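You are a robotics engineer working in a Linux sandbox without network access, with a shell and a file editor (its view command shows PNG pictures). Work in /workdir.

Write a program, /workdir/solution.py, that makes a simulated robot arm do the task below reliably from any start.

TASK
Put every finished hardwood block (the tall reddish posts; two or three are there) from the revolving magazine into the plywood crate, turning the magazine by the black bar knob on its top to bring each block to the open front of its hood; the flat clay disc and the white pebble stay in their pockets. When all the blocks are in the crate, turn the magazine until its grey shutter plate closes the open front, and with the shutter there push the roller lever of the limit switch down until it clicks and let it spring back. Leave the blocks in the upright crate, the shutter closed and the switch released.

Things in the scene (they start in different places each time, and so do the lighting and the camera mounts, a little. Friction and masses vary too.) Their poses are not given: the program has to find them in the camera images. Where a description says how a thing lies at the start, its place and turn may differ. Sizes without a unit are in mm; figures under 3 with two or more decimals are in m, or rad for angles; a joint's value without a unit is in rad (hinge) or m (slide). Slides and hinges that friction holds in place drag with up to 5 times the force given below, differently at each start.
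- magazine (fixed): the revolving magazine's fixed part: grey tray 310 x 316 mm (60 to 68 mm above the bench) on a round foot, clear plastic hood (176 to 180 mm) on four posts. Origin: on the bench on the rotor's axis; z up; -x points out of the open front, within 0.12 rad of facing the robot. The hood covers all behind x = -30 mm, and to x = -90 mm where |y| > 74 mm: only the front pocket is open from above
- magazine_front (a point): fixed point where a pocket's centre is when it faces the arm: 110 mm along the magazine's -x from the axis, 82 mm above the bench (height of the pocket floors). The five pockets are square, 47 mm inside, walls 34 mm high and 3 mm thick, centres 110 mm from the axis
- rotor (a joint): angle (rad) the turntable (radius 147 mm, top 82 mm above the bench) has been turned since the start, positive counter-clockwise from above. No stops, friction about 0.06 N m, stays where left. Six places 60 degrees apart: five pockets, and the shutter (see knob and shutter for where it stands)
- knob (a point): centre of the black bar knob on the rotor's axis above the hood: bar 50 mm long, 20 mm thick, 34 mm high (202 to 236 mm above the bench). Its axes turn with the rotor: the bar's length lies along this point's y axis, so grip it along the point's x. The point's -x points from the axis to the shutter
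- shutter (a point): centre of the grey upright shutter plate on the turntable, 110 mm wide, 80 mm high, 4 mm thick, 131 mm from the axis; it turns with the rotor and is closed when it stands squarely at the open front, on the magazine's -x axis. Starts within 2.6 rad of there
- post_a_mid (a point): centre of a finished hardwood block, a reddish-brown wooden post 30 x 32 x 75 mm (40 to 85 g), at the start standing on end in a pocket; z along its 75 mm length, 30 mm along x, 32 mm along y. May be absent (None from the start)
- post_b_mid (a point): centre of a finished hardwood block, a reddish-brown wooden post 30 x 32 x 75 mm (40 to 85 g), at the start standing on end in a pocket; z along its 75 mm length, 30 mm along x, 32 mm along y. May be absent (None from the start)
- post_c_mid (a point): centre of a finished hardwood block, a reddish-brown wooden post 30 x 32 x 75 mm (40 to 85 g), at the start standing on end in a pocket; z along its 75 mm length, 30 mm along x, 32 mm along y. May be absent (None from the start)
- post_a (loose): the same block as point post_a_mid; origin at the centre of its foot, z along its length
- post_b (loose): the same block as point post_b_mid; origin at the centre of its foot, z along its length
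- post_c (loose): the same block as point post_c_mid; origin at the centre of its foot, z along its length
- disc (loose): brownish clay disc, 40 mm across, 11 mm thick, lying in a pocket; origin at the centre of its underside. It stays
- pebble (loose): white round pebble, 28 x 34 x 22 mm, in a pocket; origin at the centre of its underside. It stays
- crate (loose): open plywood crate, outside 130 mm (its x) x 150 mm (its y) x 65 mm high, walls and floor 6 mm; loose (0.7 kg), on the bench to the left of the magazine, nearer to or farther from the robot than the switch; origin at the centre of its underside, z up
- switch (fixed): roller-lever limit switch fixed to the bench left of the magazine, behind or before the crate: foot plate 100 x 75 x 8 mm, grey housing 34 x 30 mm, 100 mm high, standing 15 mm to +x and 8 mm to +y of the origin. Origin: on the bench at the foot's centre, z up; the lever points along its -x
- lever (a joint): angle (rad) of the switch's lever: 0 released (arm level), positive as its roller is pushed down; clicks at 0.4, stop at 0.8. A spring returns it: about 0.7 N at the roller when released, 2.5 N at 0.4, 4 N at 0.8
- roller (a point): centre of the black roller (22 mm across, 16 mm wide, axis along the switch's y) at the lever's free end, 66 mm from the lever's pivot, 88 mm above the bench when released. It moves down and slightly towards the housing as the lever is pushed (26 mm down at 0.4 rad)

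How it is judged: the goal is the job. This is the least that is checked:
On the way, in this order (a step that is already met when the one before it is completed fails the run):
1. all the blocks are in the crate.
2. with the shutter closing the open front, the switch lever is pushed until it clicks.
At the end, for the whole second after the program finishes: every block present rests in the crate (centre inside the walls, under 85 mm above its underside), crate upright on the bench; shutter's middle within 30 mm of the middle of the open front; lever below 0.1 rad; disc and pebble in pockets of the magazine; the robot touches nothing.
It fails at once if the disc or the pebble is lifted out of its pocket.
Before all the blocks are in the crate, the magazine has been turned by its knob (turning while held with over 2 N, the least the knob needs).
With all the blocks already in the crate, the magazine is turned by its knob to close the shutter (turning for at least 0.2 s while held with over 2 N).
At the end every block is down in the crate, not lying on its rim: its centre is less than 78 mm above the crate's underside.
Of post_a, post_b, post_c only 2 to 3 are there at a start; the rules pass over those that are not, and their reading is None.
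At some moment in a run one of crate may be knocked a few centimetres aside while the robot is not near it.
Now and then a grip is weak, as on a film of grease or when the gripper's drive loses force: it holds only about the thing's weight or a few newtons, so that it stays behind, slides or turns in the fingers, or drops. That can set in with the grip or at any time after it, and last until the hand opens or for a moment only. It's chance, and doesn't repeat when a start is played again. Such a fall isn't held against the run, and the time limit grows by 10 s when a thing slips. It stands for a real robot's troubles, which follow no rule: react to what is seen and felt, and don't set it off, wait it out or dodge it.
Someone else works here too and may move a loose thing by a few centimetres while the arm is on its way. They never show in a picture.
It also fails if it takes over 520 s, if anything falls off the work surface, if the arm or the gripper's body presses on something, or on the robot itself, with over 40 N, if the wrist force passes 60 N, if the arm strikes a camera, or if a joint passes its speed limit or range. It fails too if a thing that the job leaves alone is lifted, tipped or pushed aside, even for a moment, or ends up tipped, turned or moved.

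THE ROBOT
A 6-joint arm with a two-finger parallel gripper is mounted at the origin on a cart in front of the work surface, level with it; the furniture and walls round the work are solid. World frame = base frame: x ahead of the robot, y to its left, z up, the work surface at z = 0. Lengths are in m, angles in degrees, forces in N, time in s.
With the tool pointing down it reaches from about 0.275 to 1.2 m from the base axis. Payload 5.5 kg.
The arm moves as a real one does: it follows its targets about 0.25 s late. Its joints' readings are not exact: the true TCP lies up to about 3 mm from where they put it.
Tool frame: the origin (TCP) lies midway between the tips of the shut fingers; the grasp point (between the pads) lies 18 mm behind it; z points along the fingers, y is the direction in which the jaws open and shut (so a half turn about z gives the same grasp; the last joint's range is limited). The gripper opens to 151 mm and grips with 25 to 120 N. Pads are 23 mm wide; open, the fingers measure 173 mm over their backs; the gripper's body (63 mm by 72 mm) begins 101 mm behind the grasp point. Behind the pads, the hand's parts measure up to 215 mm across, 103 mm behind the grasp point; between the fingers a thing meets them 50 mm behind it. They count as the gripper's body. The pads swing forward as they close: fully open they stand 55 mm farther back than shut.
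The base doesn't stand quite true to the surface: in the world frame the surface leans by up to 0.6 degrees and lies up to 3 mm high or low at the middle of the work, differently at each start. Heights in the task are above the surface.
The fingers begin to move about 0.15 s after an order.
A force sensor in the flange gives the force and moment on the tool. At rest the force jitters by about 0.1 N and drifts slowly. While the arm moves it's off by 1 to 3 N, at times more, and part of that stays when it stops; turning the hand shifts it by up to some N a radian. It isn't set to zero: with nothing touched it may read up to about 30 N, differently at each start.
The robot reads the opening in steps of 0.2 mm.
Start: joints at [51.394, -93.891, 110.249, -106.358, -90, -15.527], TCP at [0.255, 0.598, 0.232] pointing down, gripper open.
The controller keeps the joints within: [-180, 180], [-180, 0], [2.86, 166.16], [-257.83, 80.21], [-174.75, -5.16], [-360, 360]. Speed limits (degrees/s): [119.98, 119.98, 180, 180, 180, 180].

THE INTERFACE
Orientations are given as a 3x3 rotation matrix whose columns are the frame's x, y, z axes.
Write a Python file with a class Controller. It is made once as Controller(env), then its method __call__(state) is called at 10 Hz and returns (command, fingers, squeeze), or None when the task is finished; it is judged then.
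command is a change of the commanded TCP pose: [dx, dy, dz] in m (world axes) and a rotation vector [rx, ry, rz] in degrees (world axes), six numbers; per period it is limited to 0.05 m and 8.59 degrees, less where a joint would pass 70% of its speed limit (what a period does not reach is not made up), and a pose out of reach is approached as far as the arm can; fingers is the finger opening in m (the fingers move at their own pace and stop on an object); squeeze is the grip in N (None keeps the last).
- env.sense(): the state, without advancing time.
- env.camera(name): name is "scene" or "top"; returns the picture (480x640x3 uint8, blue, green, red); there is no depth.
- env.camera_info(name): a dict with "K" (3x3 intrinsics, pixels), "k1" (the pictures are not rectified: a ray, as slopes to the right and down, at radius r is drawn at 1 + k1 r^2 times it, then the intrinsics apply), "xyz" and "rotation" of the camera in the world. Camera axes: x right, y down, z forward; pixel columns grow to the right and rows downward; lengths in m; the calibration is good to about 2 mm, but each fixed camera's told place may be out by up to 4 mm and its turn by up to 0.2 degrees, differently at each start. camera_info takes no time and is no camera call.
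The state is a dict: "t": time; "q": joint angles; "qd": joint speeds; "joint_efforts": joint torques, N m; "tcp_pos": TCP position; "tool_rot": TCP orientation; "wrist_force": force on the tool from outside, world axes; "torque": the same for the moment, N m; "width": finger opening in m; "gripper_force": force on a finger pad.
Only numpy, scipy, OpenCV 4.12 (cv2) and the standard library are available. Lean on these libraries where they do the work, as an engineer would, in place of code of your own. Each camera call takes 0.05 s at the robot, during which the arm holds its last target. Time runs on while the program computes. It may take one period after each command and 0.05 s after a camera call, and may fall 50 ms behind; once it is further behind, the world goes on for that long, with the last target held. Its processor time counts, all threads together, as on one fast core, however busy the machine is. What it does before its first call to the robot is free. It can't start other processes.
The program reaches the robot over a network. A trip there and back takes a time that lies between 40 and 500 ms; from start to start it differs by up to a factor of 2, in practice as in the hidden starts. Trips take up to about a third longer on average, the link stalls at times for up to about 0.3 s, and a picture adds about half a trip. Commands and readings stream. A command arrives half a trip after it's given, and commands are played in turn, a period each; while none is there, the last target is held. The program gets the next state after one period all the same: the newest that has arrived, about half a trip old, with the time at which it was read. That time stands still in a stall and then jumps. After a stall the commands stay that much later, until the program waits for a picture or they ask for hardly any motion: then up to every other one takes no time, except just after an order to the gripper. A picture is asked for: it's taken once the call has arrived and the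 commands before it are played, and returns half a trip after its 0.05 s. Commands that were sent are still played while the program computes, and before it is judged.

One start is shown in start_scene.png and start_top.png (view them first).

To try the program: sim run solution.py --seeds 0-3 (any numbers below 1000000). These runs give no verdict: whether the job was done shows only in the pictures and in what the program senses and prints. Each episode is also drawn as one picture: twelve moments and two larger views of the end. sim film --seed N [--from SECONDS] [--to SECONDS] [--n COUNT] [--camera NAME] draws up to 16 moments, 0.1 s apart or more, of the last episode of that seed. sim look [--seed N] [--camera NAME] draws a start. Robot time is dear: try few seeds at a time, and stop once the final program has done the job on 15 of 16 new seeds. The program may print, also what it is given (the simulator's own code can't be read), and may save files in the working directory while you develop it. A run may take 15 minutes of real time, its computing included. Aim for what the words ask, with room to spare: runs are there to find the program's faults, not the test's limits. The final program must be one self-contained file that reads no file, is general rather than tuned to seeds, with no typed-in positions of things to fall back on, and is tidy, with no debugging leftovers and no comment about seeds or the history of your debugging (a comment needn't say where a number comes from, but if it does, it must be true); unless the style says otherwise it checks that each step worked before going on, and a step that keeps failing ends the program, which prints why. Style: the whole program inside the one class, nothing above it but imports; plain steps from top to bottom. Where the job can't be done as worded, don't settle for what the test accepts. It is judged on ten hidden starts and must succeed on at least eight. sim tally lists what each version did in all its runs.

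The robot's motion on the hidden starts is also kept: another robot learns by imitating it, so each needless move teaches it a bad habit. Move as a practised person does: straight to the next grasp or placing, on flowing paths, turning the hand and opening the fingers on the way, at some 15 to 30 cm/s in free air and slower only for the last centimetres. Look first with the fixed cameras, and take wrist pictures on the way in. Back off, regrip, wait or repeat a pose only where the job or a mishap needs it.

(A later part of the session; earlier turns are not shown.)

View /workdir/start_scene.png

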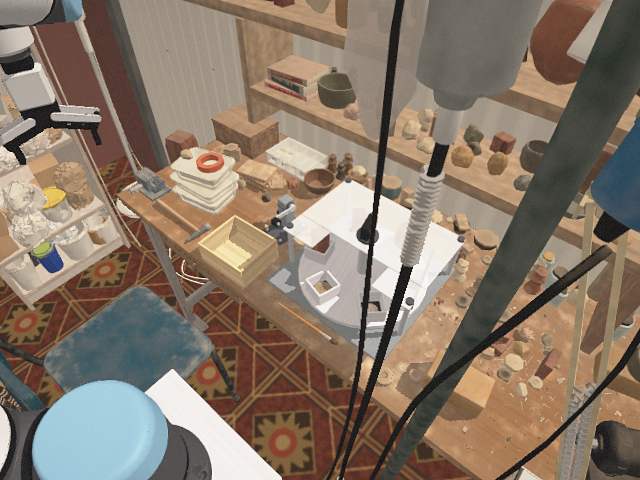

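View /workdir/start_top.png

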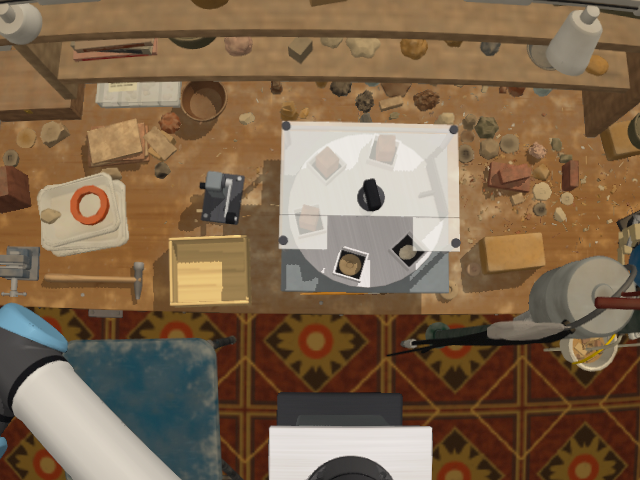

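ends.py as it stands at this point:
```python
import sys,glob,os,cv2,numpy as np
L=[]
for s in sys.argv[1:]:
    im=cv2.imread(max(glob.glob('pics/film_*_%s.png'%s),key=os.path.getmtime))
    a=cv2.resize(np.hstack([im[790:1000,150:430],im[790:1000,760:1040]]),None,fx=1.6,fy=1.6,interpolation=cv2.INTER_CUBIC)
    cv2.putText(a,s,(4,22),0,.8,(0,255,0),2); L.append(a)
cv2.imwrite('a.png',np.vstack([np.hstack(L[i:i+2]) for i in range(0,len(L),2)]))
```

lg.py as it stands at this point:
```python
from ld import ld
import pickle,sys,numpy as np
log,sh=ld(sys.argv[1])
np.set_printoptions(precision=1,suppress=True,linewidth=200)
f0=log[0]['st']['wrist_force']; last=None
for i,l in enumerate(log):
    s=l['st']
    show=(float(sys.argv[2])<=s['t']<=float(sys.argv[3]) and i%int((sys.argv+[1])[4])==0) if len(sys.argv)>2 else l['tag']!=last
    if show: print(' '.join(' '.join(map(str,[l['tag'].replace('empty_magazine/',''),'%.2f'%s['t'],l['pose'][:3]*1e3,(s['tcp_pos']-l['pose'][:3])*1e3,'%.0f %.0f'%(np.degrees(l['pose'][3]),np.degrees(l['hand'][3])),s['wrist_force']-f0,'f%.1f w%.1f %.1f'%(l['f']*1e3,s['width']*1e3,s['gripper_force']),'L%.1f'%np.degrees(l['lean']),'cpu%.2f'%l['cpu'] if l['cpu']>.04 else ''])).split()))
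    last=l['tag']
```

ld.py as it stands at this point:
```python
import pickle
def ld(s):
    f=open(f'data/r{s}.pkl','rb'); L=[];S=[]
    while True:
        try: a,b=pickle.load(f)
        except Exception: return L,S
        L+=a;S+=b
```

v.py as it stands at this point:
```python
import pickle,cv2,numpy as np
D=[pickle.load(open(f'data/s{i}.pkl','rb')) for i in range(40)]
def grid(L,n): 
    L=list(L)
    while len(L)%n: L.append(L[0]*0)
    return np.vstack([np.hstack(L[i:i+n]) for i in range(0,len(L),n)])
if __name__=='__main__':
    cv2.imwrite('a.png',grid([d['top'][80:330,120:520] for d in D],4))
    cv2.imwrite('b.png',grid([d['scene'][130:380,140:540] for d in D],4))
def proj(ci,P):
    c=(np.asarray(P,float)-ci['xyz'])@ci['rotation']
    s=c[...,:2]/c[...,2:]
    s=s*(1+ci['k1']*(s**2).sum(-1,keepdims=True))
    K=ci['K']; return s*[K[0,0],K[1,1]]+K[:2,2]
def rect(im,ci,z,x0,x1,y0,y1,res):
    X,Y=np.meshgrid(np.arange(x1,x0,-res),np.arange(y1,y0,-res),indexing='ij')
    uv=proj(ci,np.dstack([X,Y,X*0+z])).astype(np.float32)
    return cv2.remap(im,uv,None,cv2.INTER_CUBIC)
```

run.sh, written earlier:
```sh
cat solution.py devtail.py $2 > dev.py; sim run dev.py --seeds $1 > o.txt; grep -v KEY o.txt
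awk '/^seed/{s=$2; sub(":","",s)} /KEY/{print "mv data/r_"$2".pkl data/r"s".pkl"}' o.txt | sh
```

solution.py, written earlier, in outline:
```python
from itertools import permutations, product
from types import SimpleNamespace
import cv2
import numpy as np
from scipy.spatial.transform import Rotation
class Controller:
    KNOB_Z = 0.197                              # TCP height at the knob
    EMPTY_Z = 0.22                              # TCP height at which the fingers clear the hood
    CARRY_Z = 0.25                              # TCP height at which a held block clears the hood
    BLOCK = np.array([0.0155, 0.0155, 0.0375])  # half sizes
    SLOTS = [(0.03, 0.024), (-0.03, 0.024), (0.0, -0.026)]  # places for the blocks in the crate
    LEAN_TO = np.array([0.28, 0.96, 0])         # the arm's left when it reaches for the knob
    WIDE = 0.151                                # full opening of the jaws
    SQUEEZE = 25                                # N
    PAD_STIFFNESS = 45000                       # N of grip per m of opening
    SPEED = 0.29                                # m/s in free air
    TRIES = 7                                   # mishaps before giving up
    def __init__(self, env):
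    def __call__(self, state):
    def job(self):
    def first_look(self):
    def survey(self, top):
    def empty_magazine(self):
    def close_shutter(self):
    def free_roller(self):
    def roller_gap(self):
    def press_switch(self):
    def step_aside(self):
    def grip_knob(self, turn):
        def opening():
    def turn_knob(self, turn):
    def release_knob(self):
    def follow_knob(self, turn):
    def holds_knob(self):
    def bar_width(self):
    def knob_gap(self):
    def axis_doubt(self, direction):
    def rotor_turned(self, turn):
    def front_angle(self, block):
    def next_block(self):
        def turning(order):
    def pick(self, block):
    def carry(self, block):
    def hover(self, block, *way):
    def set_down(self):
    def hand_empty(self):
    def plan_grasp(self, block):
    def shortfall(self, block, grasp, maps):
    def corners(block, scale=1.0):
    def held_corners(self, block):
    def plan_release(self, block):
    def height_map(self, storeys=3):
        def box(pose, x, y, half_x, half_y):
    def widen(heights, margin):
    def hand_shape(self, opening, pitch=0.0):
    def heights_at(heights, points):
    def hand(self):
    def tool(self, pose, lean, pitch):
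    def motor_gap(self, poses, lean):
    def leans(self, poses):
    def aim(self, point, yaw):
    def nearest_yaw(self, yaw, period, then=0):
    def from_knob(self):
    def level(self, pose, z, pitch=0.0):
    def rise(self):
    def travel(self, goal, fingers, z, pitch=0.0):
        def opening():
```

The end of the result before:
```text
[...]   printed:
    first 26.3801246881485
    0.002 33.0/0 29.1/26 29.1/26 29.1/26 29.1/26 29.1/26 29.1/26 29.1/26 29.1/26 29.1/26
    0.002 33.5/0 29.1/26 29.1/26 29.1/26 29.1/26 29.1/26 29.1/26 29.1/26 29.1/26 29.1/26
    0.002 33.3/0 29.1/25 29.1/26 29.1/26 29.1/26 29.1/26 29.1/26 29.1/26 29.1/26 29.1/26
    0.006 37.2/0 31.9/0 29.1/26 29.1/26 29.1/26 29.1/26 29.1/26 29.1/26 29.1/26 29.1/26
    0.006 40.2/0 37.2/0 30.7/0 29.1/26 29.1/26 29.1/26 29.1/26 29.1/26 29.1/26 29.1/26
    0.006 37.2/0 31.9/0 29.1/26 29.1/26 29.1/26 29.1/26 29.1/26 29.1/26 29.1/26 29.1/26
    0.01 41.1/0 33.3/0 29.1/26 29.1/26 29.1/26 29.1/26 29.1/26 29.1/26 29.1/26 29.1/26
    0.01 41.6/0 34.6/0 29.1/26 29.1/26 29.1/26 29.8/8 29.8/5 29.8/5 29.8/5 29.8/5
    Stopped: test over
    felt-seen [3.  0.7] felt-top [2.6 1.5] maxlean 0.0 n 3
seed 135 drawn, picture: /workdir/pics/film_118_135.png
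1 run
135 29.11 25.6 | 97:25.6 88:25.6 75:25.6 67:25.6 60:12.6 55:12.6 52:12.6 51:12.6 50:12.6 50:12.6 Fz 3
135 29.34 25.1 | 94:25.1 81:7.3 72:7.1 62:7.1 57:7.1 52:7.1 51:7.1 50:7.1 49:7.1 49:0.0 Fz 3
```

```bash
cd /workdir && awk 'length>120' solution.py; cp solution.py v_final6.py; sim run solution.py --seeds 136-139 | grep -v drawn; python3 ends.py 136 137 138 139
```

View /workdir/a.png

```text
seed 136: ran (61.03 s, 0.56 s of it while the program computed)
  peaks (forces smoothed over 0.04 s; joint_speed as a share of its limit): {'wrist_N': 15.09, 'joint_speed': 0.4}; upsets: ['crate was moved 29 mm at 4.0 s', 'crate knocked at 26.0 s']
  printed:
    Done: blocks in the crate, shutter closed, switch pressed and released.
seed 137: ran (69.87 s, 1.02 s of it while the program computed)
  peaks (forces smoothed over 0.04 s; joint_speed as a share of its limit): {'wrist_N': 17.45, 'joint_speed': 0.55}; upsets: ['crate was moved 26 mm at 3.1 s', 'crate knocked at 42.6 s']
  printed:
    The grip on the block is only 2.9 N; gripping again.
    The grip on the block is only 3.2 N; gripping again.
    Done: blocks in the crate, shutter closed, switch pressed and released.
seed 138: ran (68.12 s, 0.64 s of it while the program computed)
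  peaks (forces smoothed over 0.04 s; joint_speed as a share of its limit): {'wrist_N': 21.19, 'joint_speed': 0.4}; upsets: ['crate knocked at 60.6 s']
  printed:
    Done: blocks in the crate, shutter closed, switch pressed and released.
seed 139: ran (54.9 s, 0.56 s of it while the program computed)
  peaks (forces smoothed over 0.04 s; joint_speed as a share of its limit): {'wrist_N': 7.27, 'joint_speed': 0.4}; upsets: ['crate knocked at 30.1 s']
  printed:
    Done: blocks in the crate, shutter closed, switch pressed and released.
4 run
```

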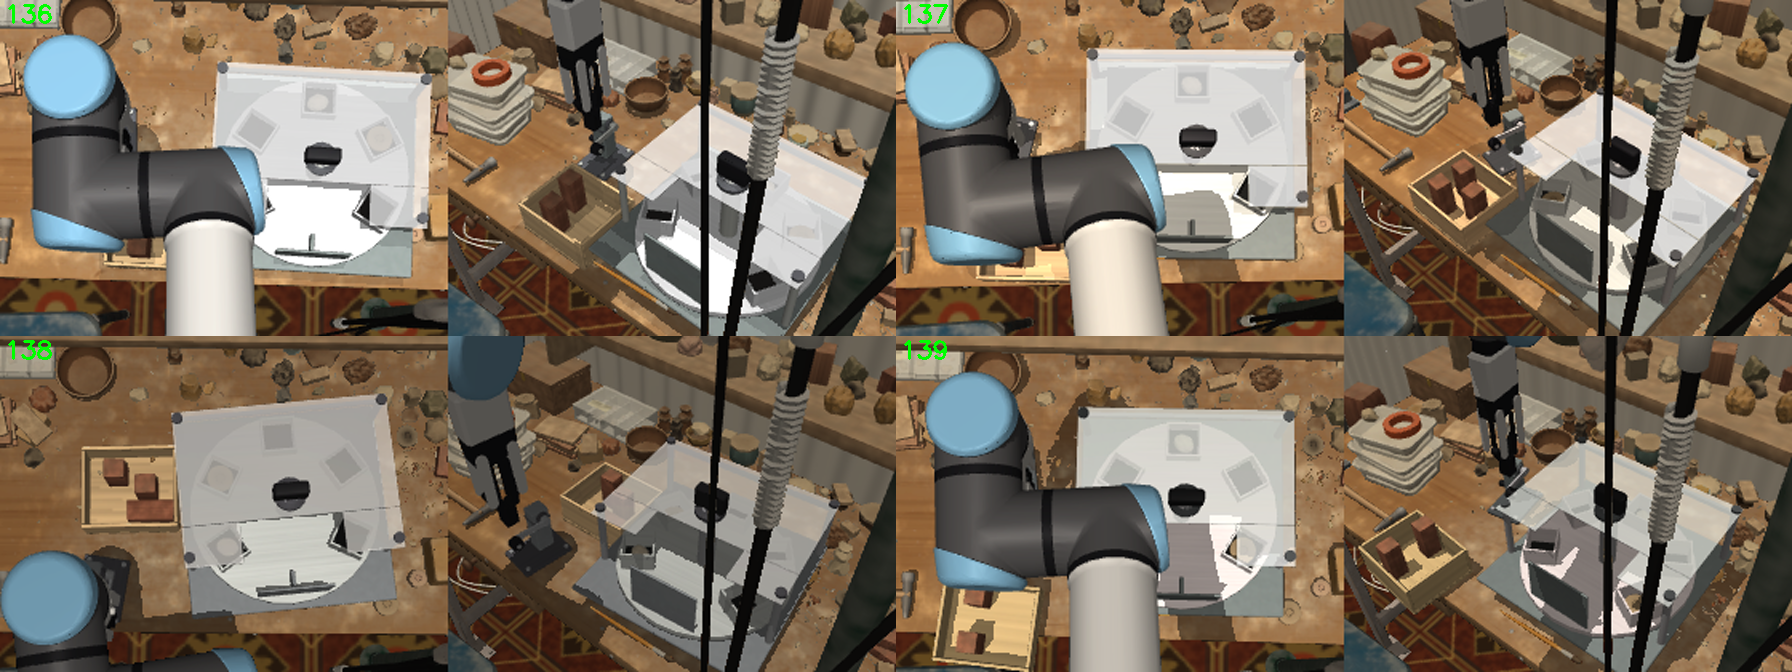

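```bash
cd /workdir && sim film --seed 138 --from 59.5 --to 61.5 --n 2 --camera top; sim run solution.py --seeds 140-143 | grep -v drawn; python3 ends.py 140 141 142 143; cp $(ls -t pics/part_*_138.png | head -1) p138.png
```

View /workdir/a.png

View /workdir/p138.png

```text
picture: /workdir/pics/part_7_138.png
seed 140: ran (52.35 s, 0.6 s of it while the program computed)
  peaks (forces smoothed over 0.04 s; joint_speed as a share of its limit): {'wrist_N': 12.46, 'joint_speed': 0.4}; upsets: ['crate was moved 17 mm at 18.0 s']
  printed:
    The crate has moved; following it.
    Done: blocks in the crate, shutter closed, switch pressed and released.
seed 141: stopped at 18.89 s: the arm or the gripper's body pressed on something with over 40 N (arm wrist2 on lamp_track_c16) (18.89 s, 0.31 s of it while the program computed)
  peaks (forces smoothed over 0.04 s; joint_speed as a share of its limit): {'wrist_N': 13.91, 'joint_speed': 0.39}; upsets: ['crate knocked at 10.1 s']
seed 142: ran (67.88 s, 0.62 s of it while the program computed)
  peaks (forces smoothed over 0.04 s; joint_speed as a share of its limit): {'wrist_N': 31.55, 'joint_speed': 0.46}; upsets: ['crate knocked at 29.0 s']
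  printed:
    Done: blocks in the crate, shutter closed, switch pressed and released.
seed 143: ran (51.28 s, 0.52 s of it while the program computed)
  peaks (forces smoothed over 0.04 s; joint_speed as a share of its limit): {'wrist_N': 18.61, 'joint_speed': 0.4}; upsets: ['crate knocked at 43.5 s']
  printed:
    Done: blocks in the crate, shutter closed, switch pressed and released.
4 run
```

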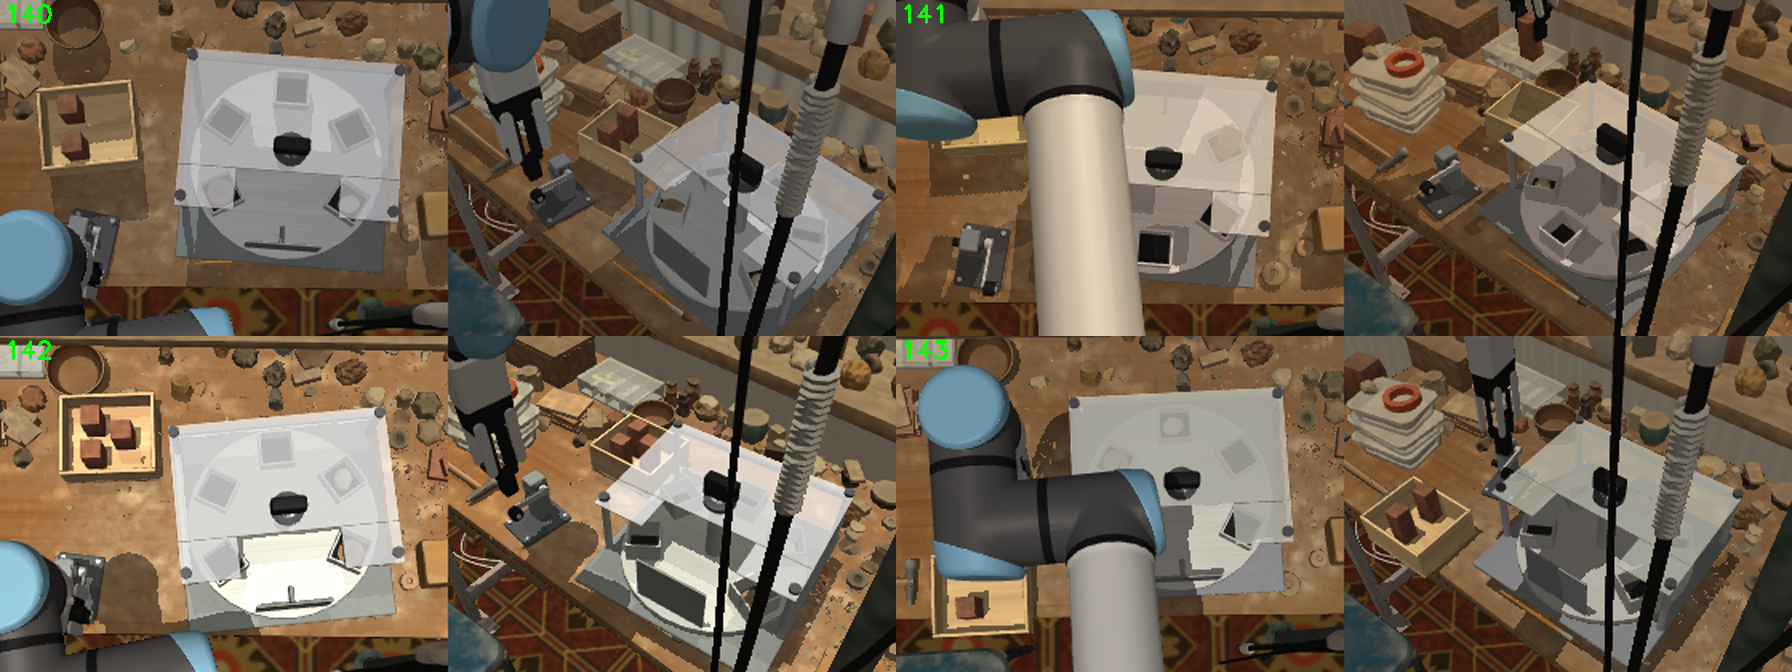

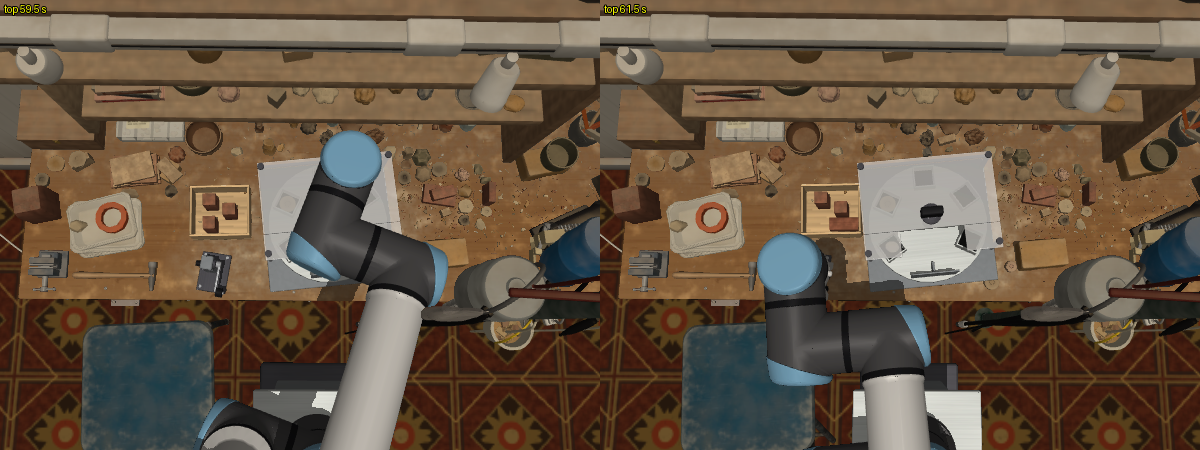

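```bash
cd /workdir && sh run.sh 141; python3 lg.py 141 17.3 19; cp $(ls -t pics/film_*_141.png | head -1) a.png; python3 - <<'E'
from ld import ld
import numpy as np
for s in '141 0 2 3 5 6 9 11 13 24 25 100 104'.split():
    log,sh=ld(s); P=np.array([l['st']['tcp_pos'] for l in log])
    print(s,[(z,P[P[:,2]>z,0].max().round(3)) for z in (.24,.22,.2,.17,.12)])
E
```

View /workdir/a.png

```text
seed 141: stopped at 18.81 s: the arm or the gripper's body pressed on something with over 40 N (arm wrist2 on lamp_track_c16) (18.81 s, 0.34 s of it while the program computed)
  peaks (forces smoothed over 0.04 s; joint_speed as a share of its limit): {'wrist_N': 13.63, 'joint_speed': 0.4}; upsets: ['crate knocked at 10.1 s']
  printed:
seed 141 drawn, picture: /workdir/pics/film_127_141.png
1 run
carry/hover/move 17.37 [528.8 89.5 250. ] [-78.3 -88. -86.7] -19 -29 [ 8.5 4.3 -2.3] f0.0 w31.4 25.6 L0.0
carry/hover/move 17.47 [548. 110.9 250. ] [ -96.2 -108.8 -64.3] -16 -29 [ 8.6 3.3 -0.9] f0.0 w31.4 25.6 L0.0
carry/hover/move 17.54 [567.2 132.3 250. ] [-112.4 -127.5 -47. ] -14 -28 [ 7.8 2.8 -0.4] f0.0 w31.4 25.6 L0.0
carry/hover/move 17.66 [586.4 153.7 250. ] [-121.5 -138. -25.2] -11 -27 [7.6 3. 0.1] f0.0 w31.4 25.6 L0.0
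carry/hover/move 17.75 [605.5 175.1 250. ] [-128.5 -146.1 -13.9] -9 -25 [ 7.8 2.8 -0.2] f0.0 w31.4 25.6 L0.0
carry/hover/move 17.86 [624.7 196.5 250. ] [-130.4 -148.5 -6.2] -6 -23 [ 7.4 3.2 -0. ] f0.0 w31.4 25.6 L0.0
carry/hover/move 17.93 [643.9 217.9 250. ] [-136.5 -155.4 -3.2] -4 -22 [ 7.9 3.5 -0.5] f0.0 w31.4 25.6 L0.0
carry/hover/move 18.04 [663. 239.3 249.4] [-135.8 -154.9 -0.1] -2 -19 [6.6 5.1 0.1] f0.0 w31.4 25.6 L0.0
carry/hover/move 18.16 [681.7 260.1 243.5] [-132.6 -151.4 7. ] 1 -16 [ 7.7 4.5 -0.2] f0.0 w31.4 25.6 L0.0
carry/hover/move 18.25 [697.4 277.6 227.8] [-130.8 -149.4 23.1] 3 -14 [6.2 4.2 1.2] f0.0 w31.4 25.6 L0.0
carry/hover/move 18.31 [705.1 286.2 205. ] [-127.4 -145.5 46.1] 4 -13 [ 6.8 4.7 -1. ] f0.0 w31.4 25.6 L0.0
carry/hover/move 18.47 [706.5 287.8 182.9] [ -98.5 -113.2 68.5] 4 -9 [ 6.8 5.1 -0.2] f0.0 w31.4 25.6 L0.0
carry/hover/move 18.55 [706.5 287.8 164. ] [-82.5 -95.3 87.4] 4 -7 [6.3 3.8 0.2] f0.0 w31.4 25.6 L0.0
141 [(0.24, np.float64(0.624)), (0.22, np.float64(0.624)), (0.2, np.float64(0.624)), (0.17, np.float64(0.624)), (0.12, np.float64(0.624))]
0 [(0.24, np.float64(0.604)), (0.22, np.float64(0.604)), (0.2, np.float64(0.604)), (0.17, np.float64(0.612)), (0.12, np.float64(0.613))]
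2 [(0.24, np.float64(0.605)), (0.22, np.float64(0.616)), (0.2, np.float64(0.639)), (0.17, np.float64(0.65)), (0.12, np.float64(0.651))]
3 [(0.24, np.float64(0.624)), (0.22, np.float64(0.634)), (0.2, np.float64(0.643)), (0.17, np.float64(0.649)), (0.12, np.float64(0.651))]
5 [(0.24, np.float64(0.643)), (0.22, np.float64(0.657)), (0.2, np.float64(0.659)), (0.17, np.float64(0.675)), (0.12, np.float64(0.677))]
6 [(0.24, np.float64(0.631)), (0.22, np.float64(0.648)), (0.2, np.float64(0.648)), (0.17, np.float64(0.652)), (0.12, np.float64(0.656))]
9 [(0.24, np.float64(0.606)), (0.22, np.float64(0.608)), (0.2, np.float64(0.632)), (0.17, np.float64(0.634)), (0.12, np.float64(0.634))]
11 [(0.24, np.float64(0.475)), (0.22, np.float64(0.478)), (0.2, np.float64(0.572)), (0.17, np.float64(0.574)), (0.12, np.float64(0.575))]
13 [(0.24, np.float64(0.598)), (0.22, np.float64(0.623)), (0.2, np.float64(0.627)), (0.17, np.float64(0.635)), (0.12, np.float64(0.637))]
24 [(0.24, np.float64(0.631)), (0.22, np.float64(0.65)), (0.2, np.float64(0.659)), (0.17, np.float64(0.665)), (0.12, np.float64(0.665))]
25 [(0.24, np.float64(0.614)), (0.22, np.float64(0.629)), (0.2, np.float64(0.629)), (0.17, np.float64(0.637)), (0.12, np.float64(0.639))]
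100 [(0.24, np.float64(0.635)), (0.22, np.float64(0.653)), (0.2, np.float64(0.658)), (0.17, np.float64(0.665)), (0.12, np.float64(0.667))]
104 [(0.24, np.float64(0.611)), (0.22, np.float64(0.636)), (0.2, np.float64(0.647)), (0.17, np.float64(0.652)), (0.12, np.float64(0.655))]
```

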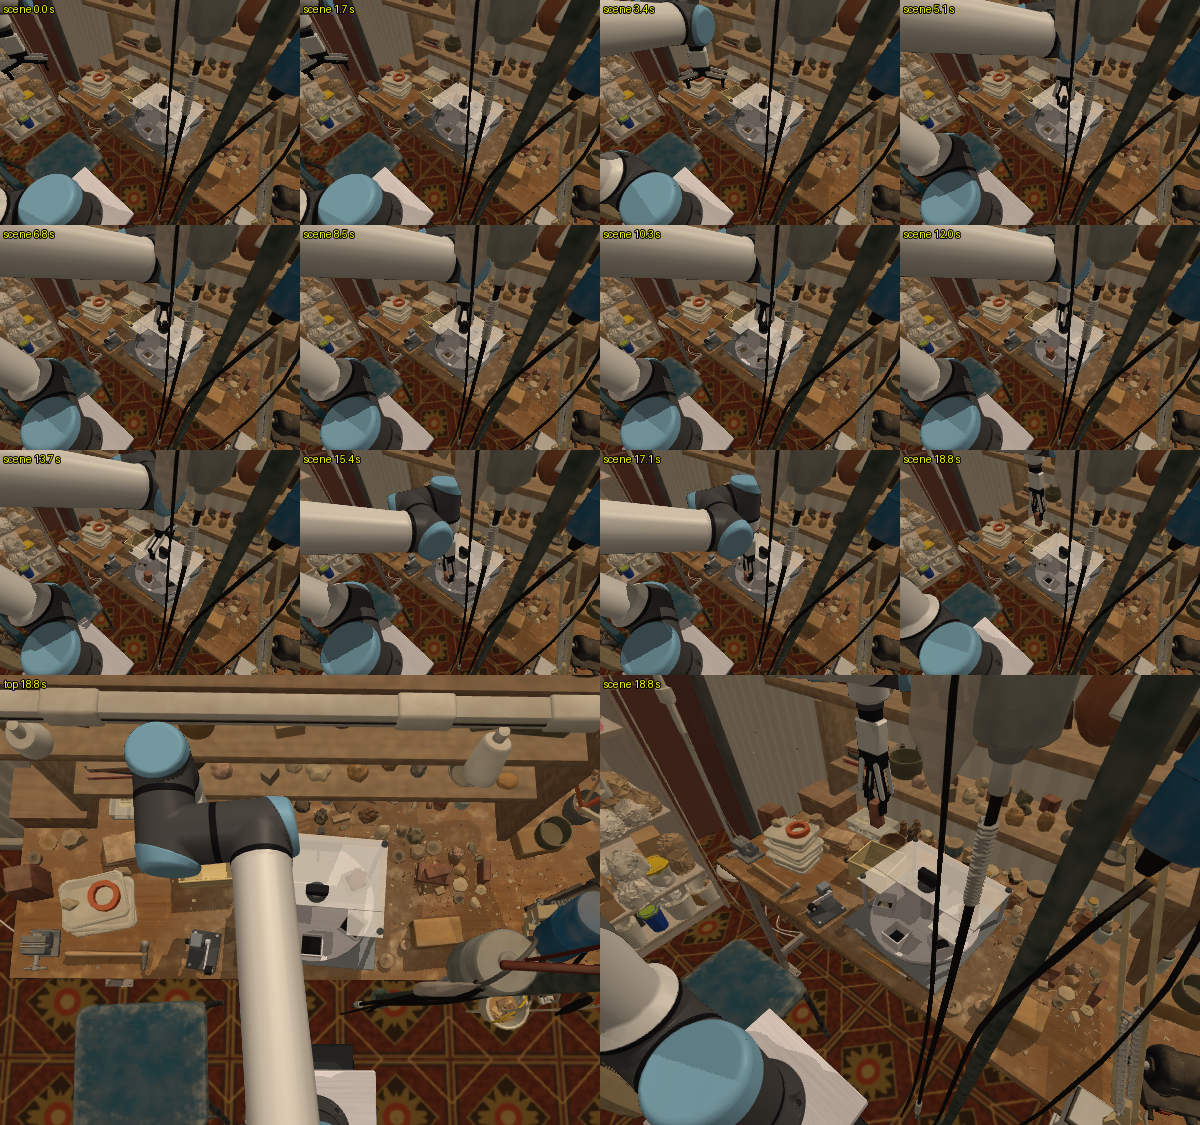

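```bash
cd /workdir && cmp solution.py v_final6.py; cat > tr.py <<'E'
from v import *
from solution import *
from types import SimpleNamespace as NS
c=Controller(None)
X=np.array([d['top_i']['xyz'] for d in D]); print(X.mean(0),X.std(0),D[0]['top_i']['K'])
L=[cv2.resize(D[i]['top'][0:140],None,fx=2.5,fy=2.5,interpolation=cv2.INTER_CUBIC) for i in (0,1,2)]
cv2.imwrite('a.png',np.vstack(L))
M=[]
for d in D[:12]:
    top=NS(image=d['top'].astype(np.float32),**d['top_i']); c.magazine=c.find_magazine(top); M.append(np.r_[c.find_motor(top)[:20].mean(0)[:2],c.find_crate(top)[:2]])
print(np.round(M,3))
E
python3 tr.py
```

View /workdir/a.png

```text
[0.30974705 0.05199832 1.45473371] [0.01583688 0.01144917 0.01247163] [[746.10721402   0.         332.67393299]
 [  0.         746.10721402 221.64169734]
 [  0.           0.           1.        ]]
[[ 0.363 -0.206  0.581  0.257]
 [ 0.365 -0.199  0.452  0.228]
 [ 0.361 -0.206  0.601  0.27 ]
 [ 0.355 -0.208  0.633  0.244]
 [ 0.361 -0.202  0.461  0.246]
 [ 0.359 -0.207  0.61   0.259]
 [ 0.366 -0.207  0.625  0.269]
 [ 0.358 -0.208  0.453  0.281]
 [ 0.362 -0.203  0.59   0.251]
 [ 0.371 -0.201  0.603  0.216]
 [ 0.366 -0.208  0.451  0.248]
 [ 0.354 -0.2    0.448  0.255]]
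```

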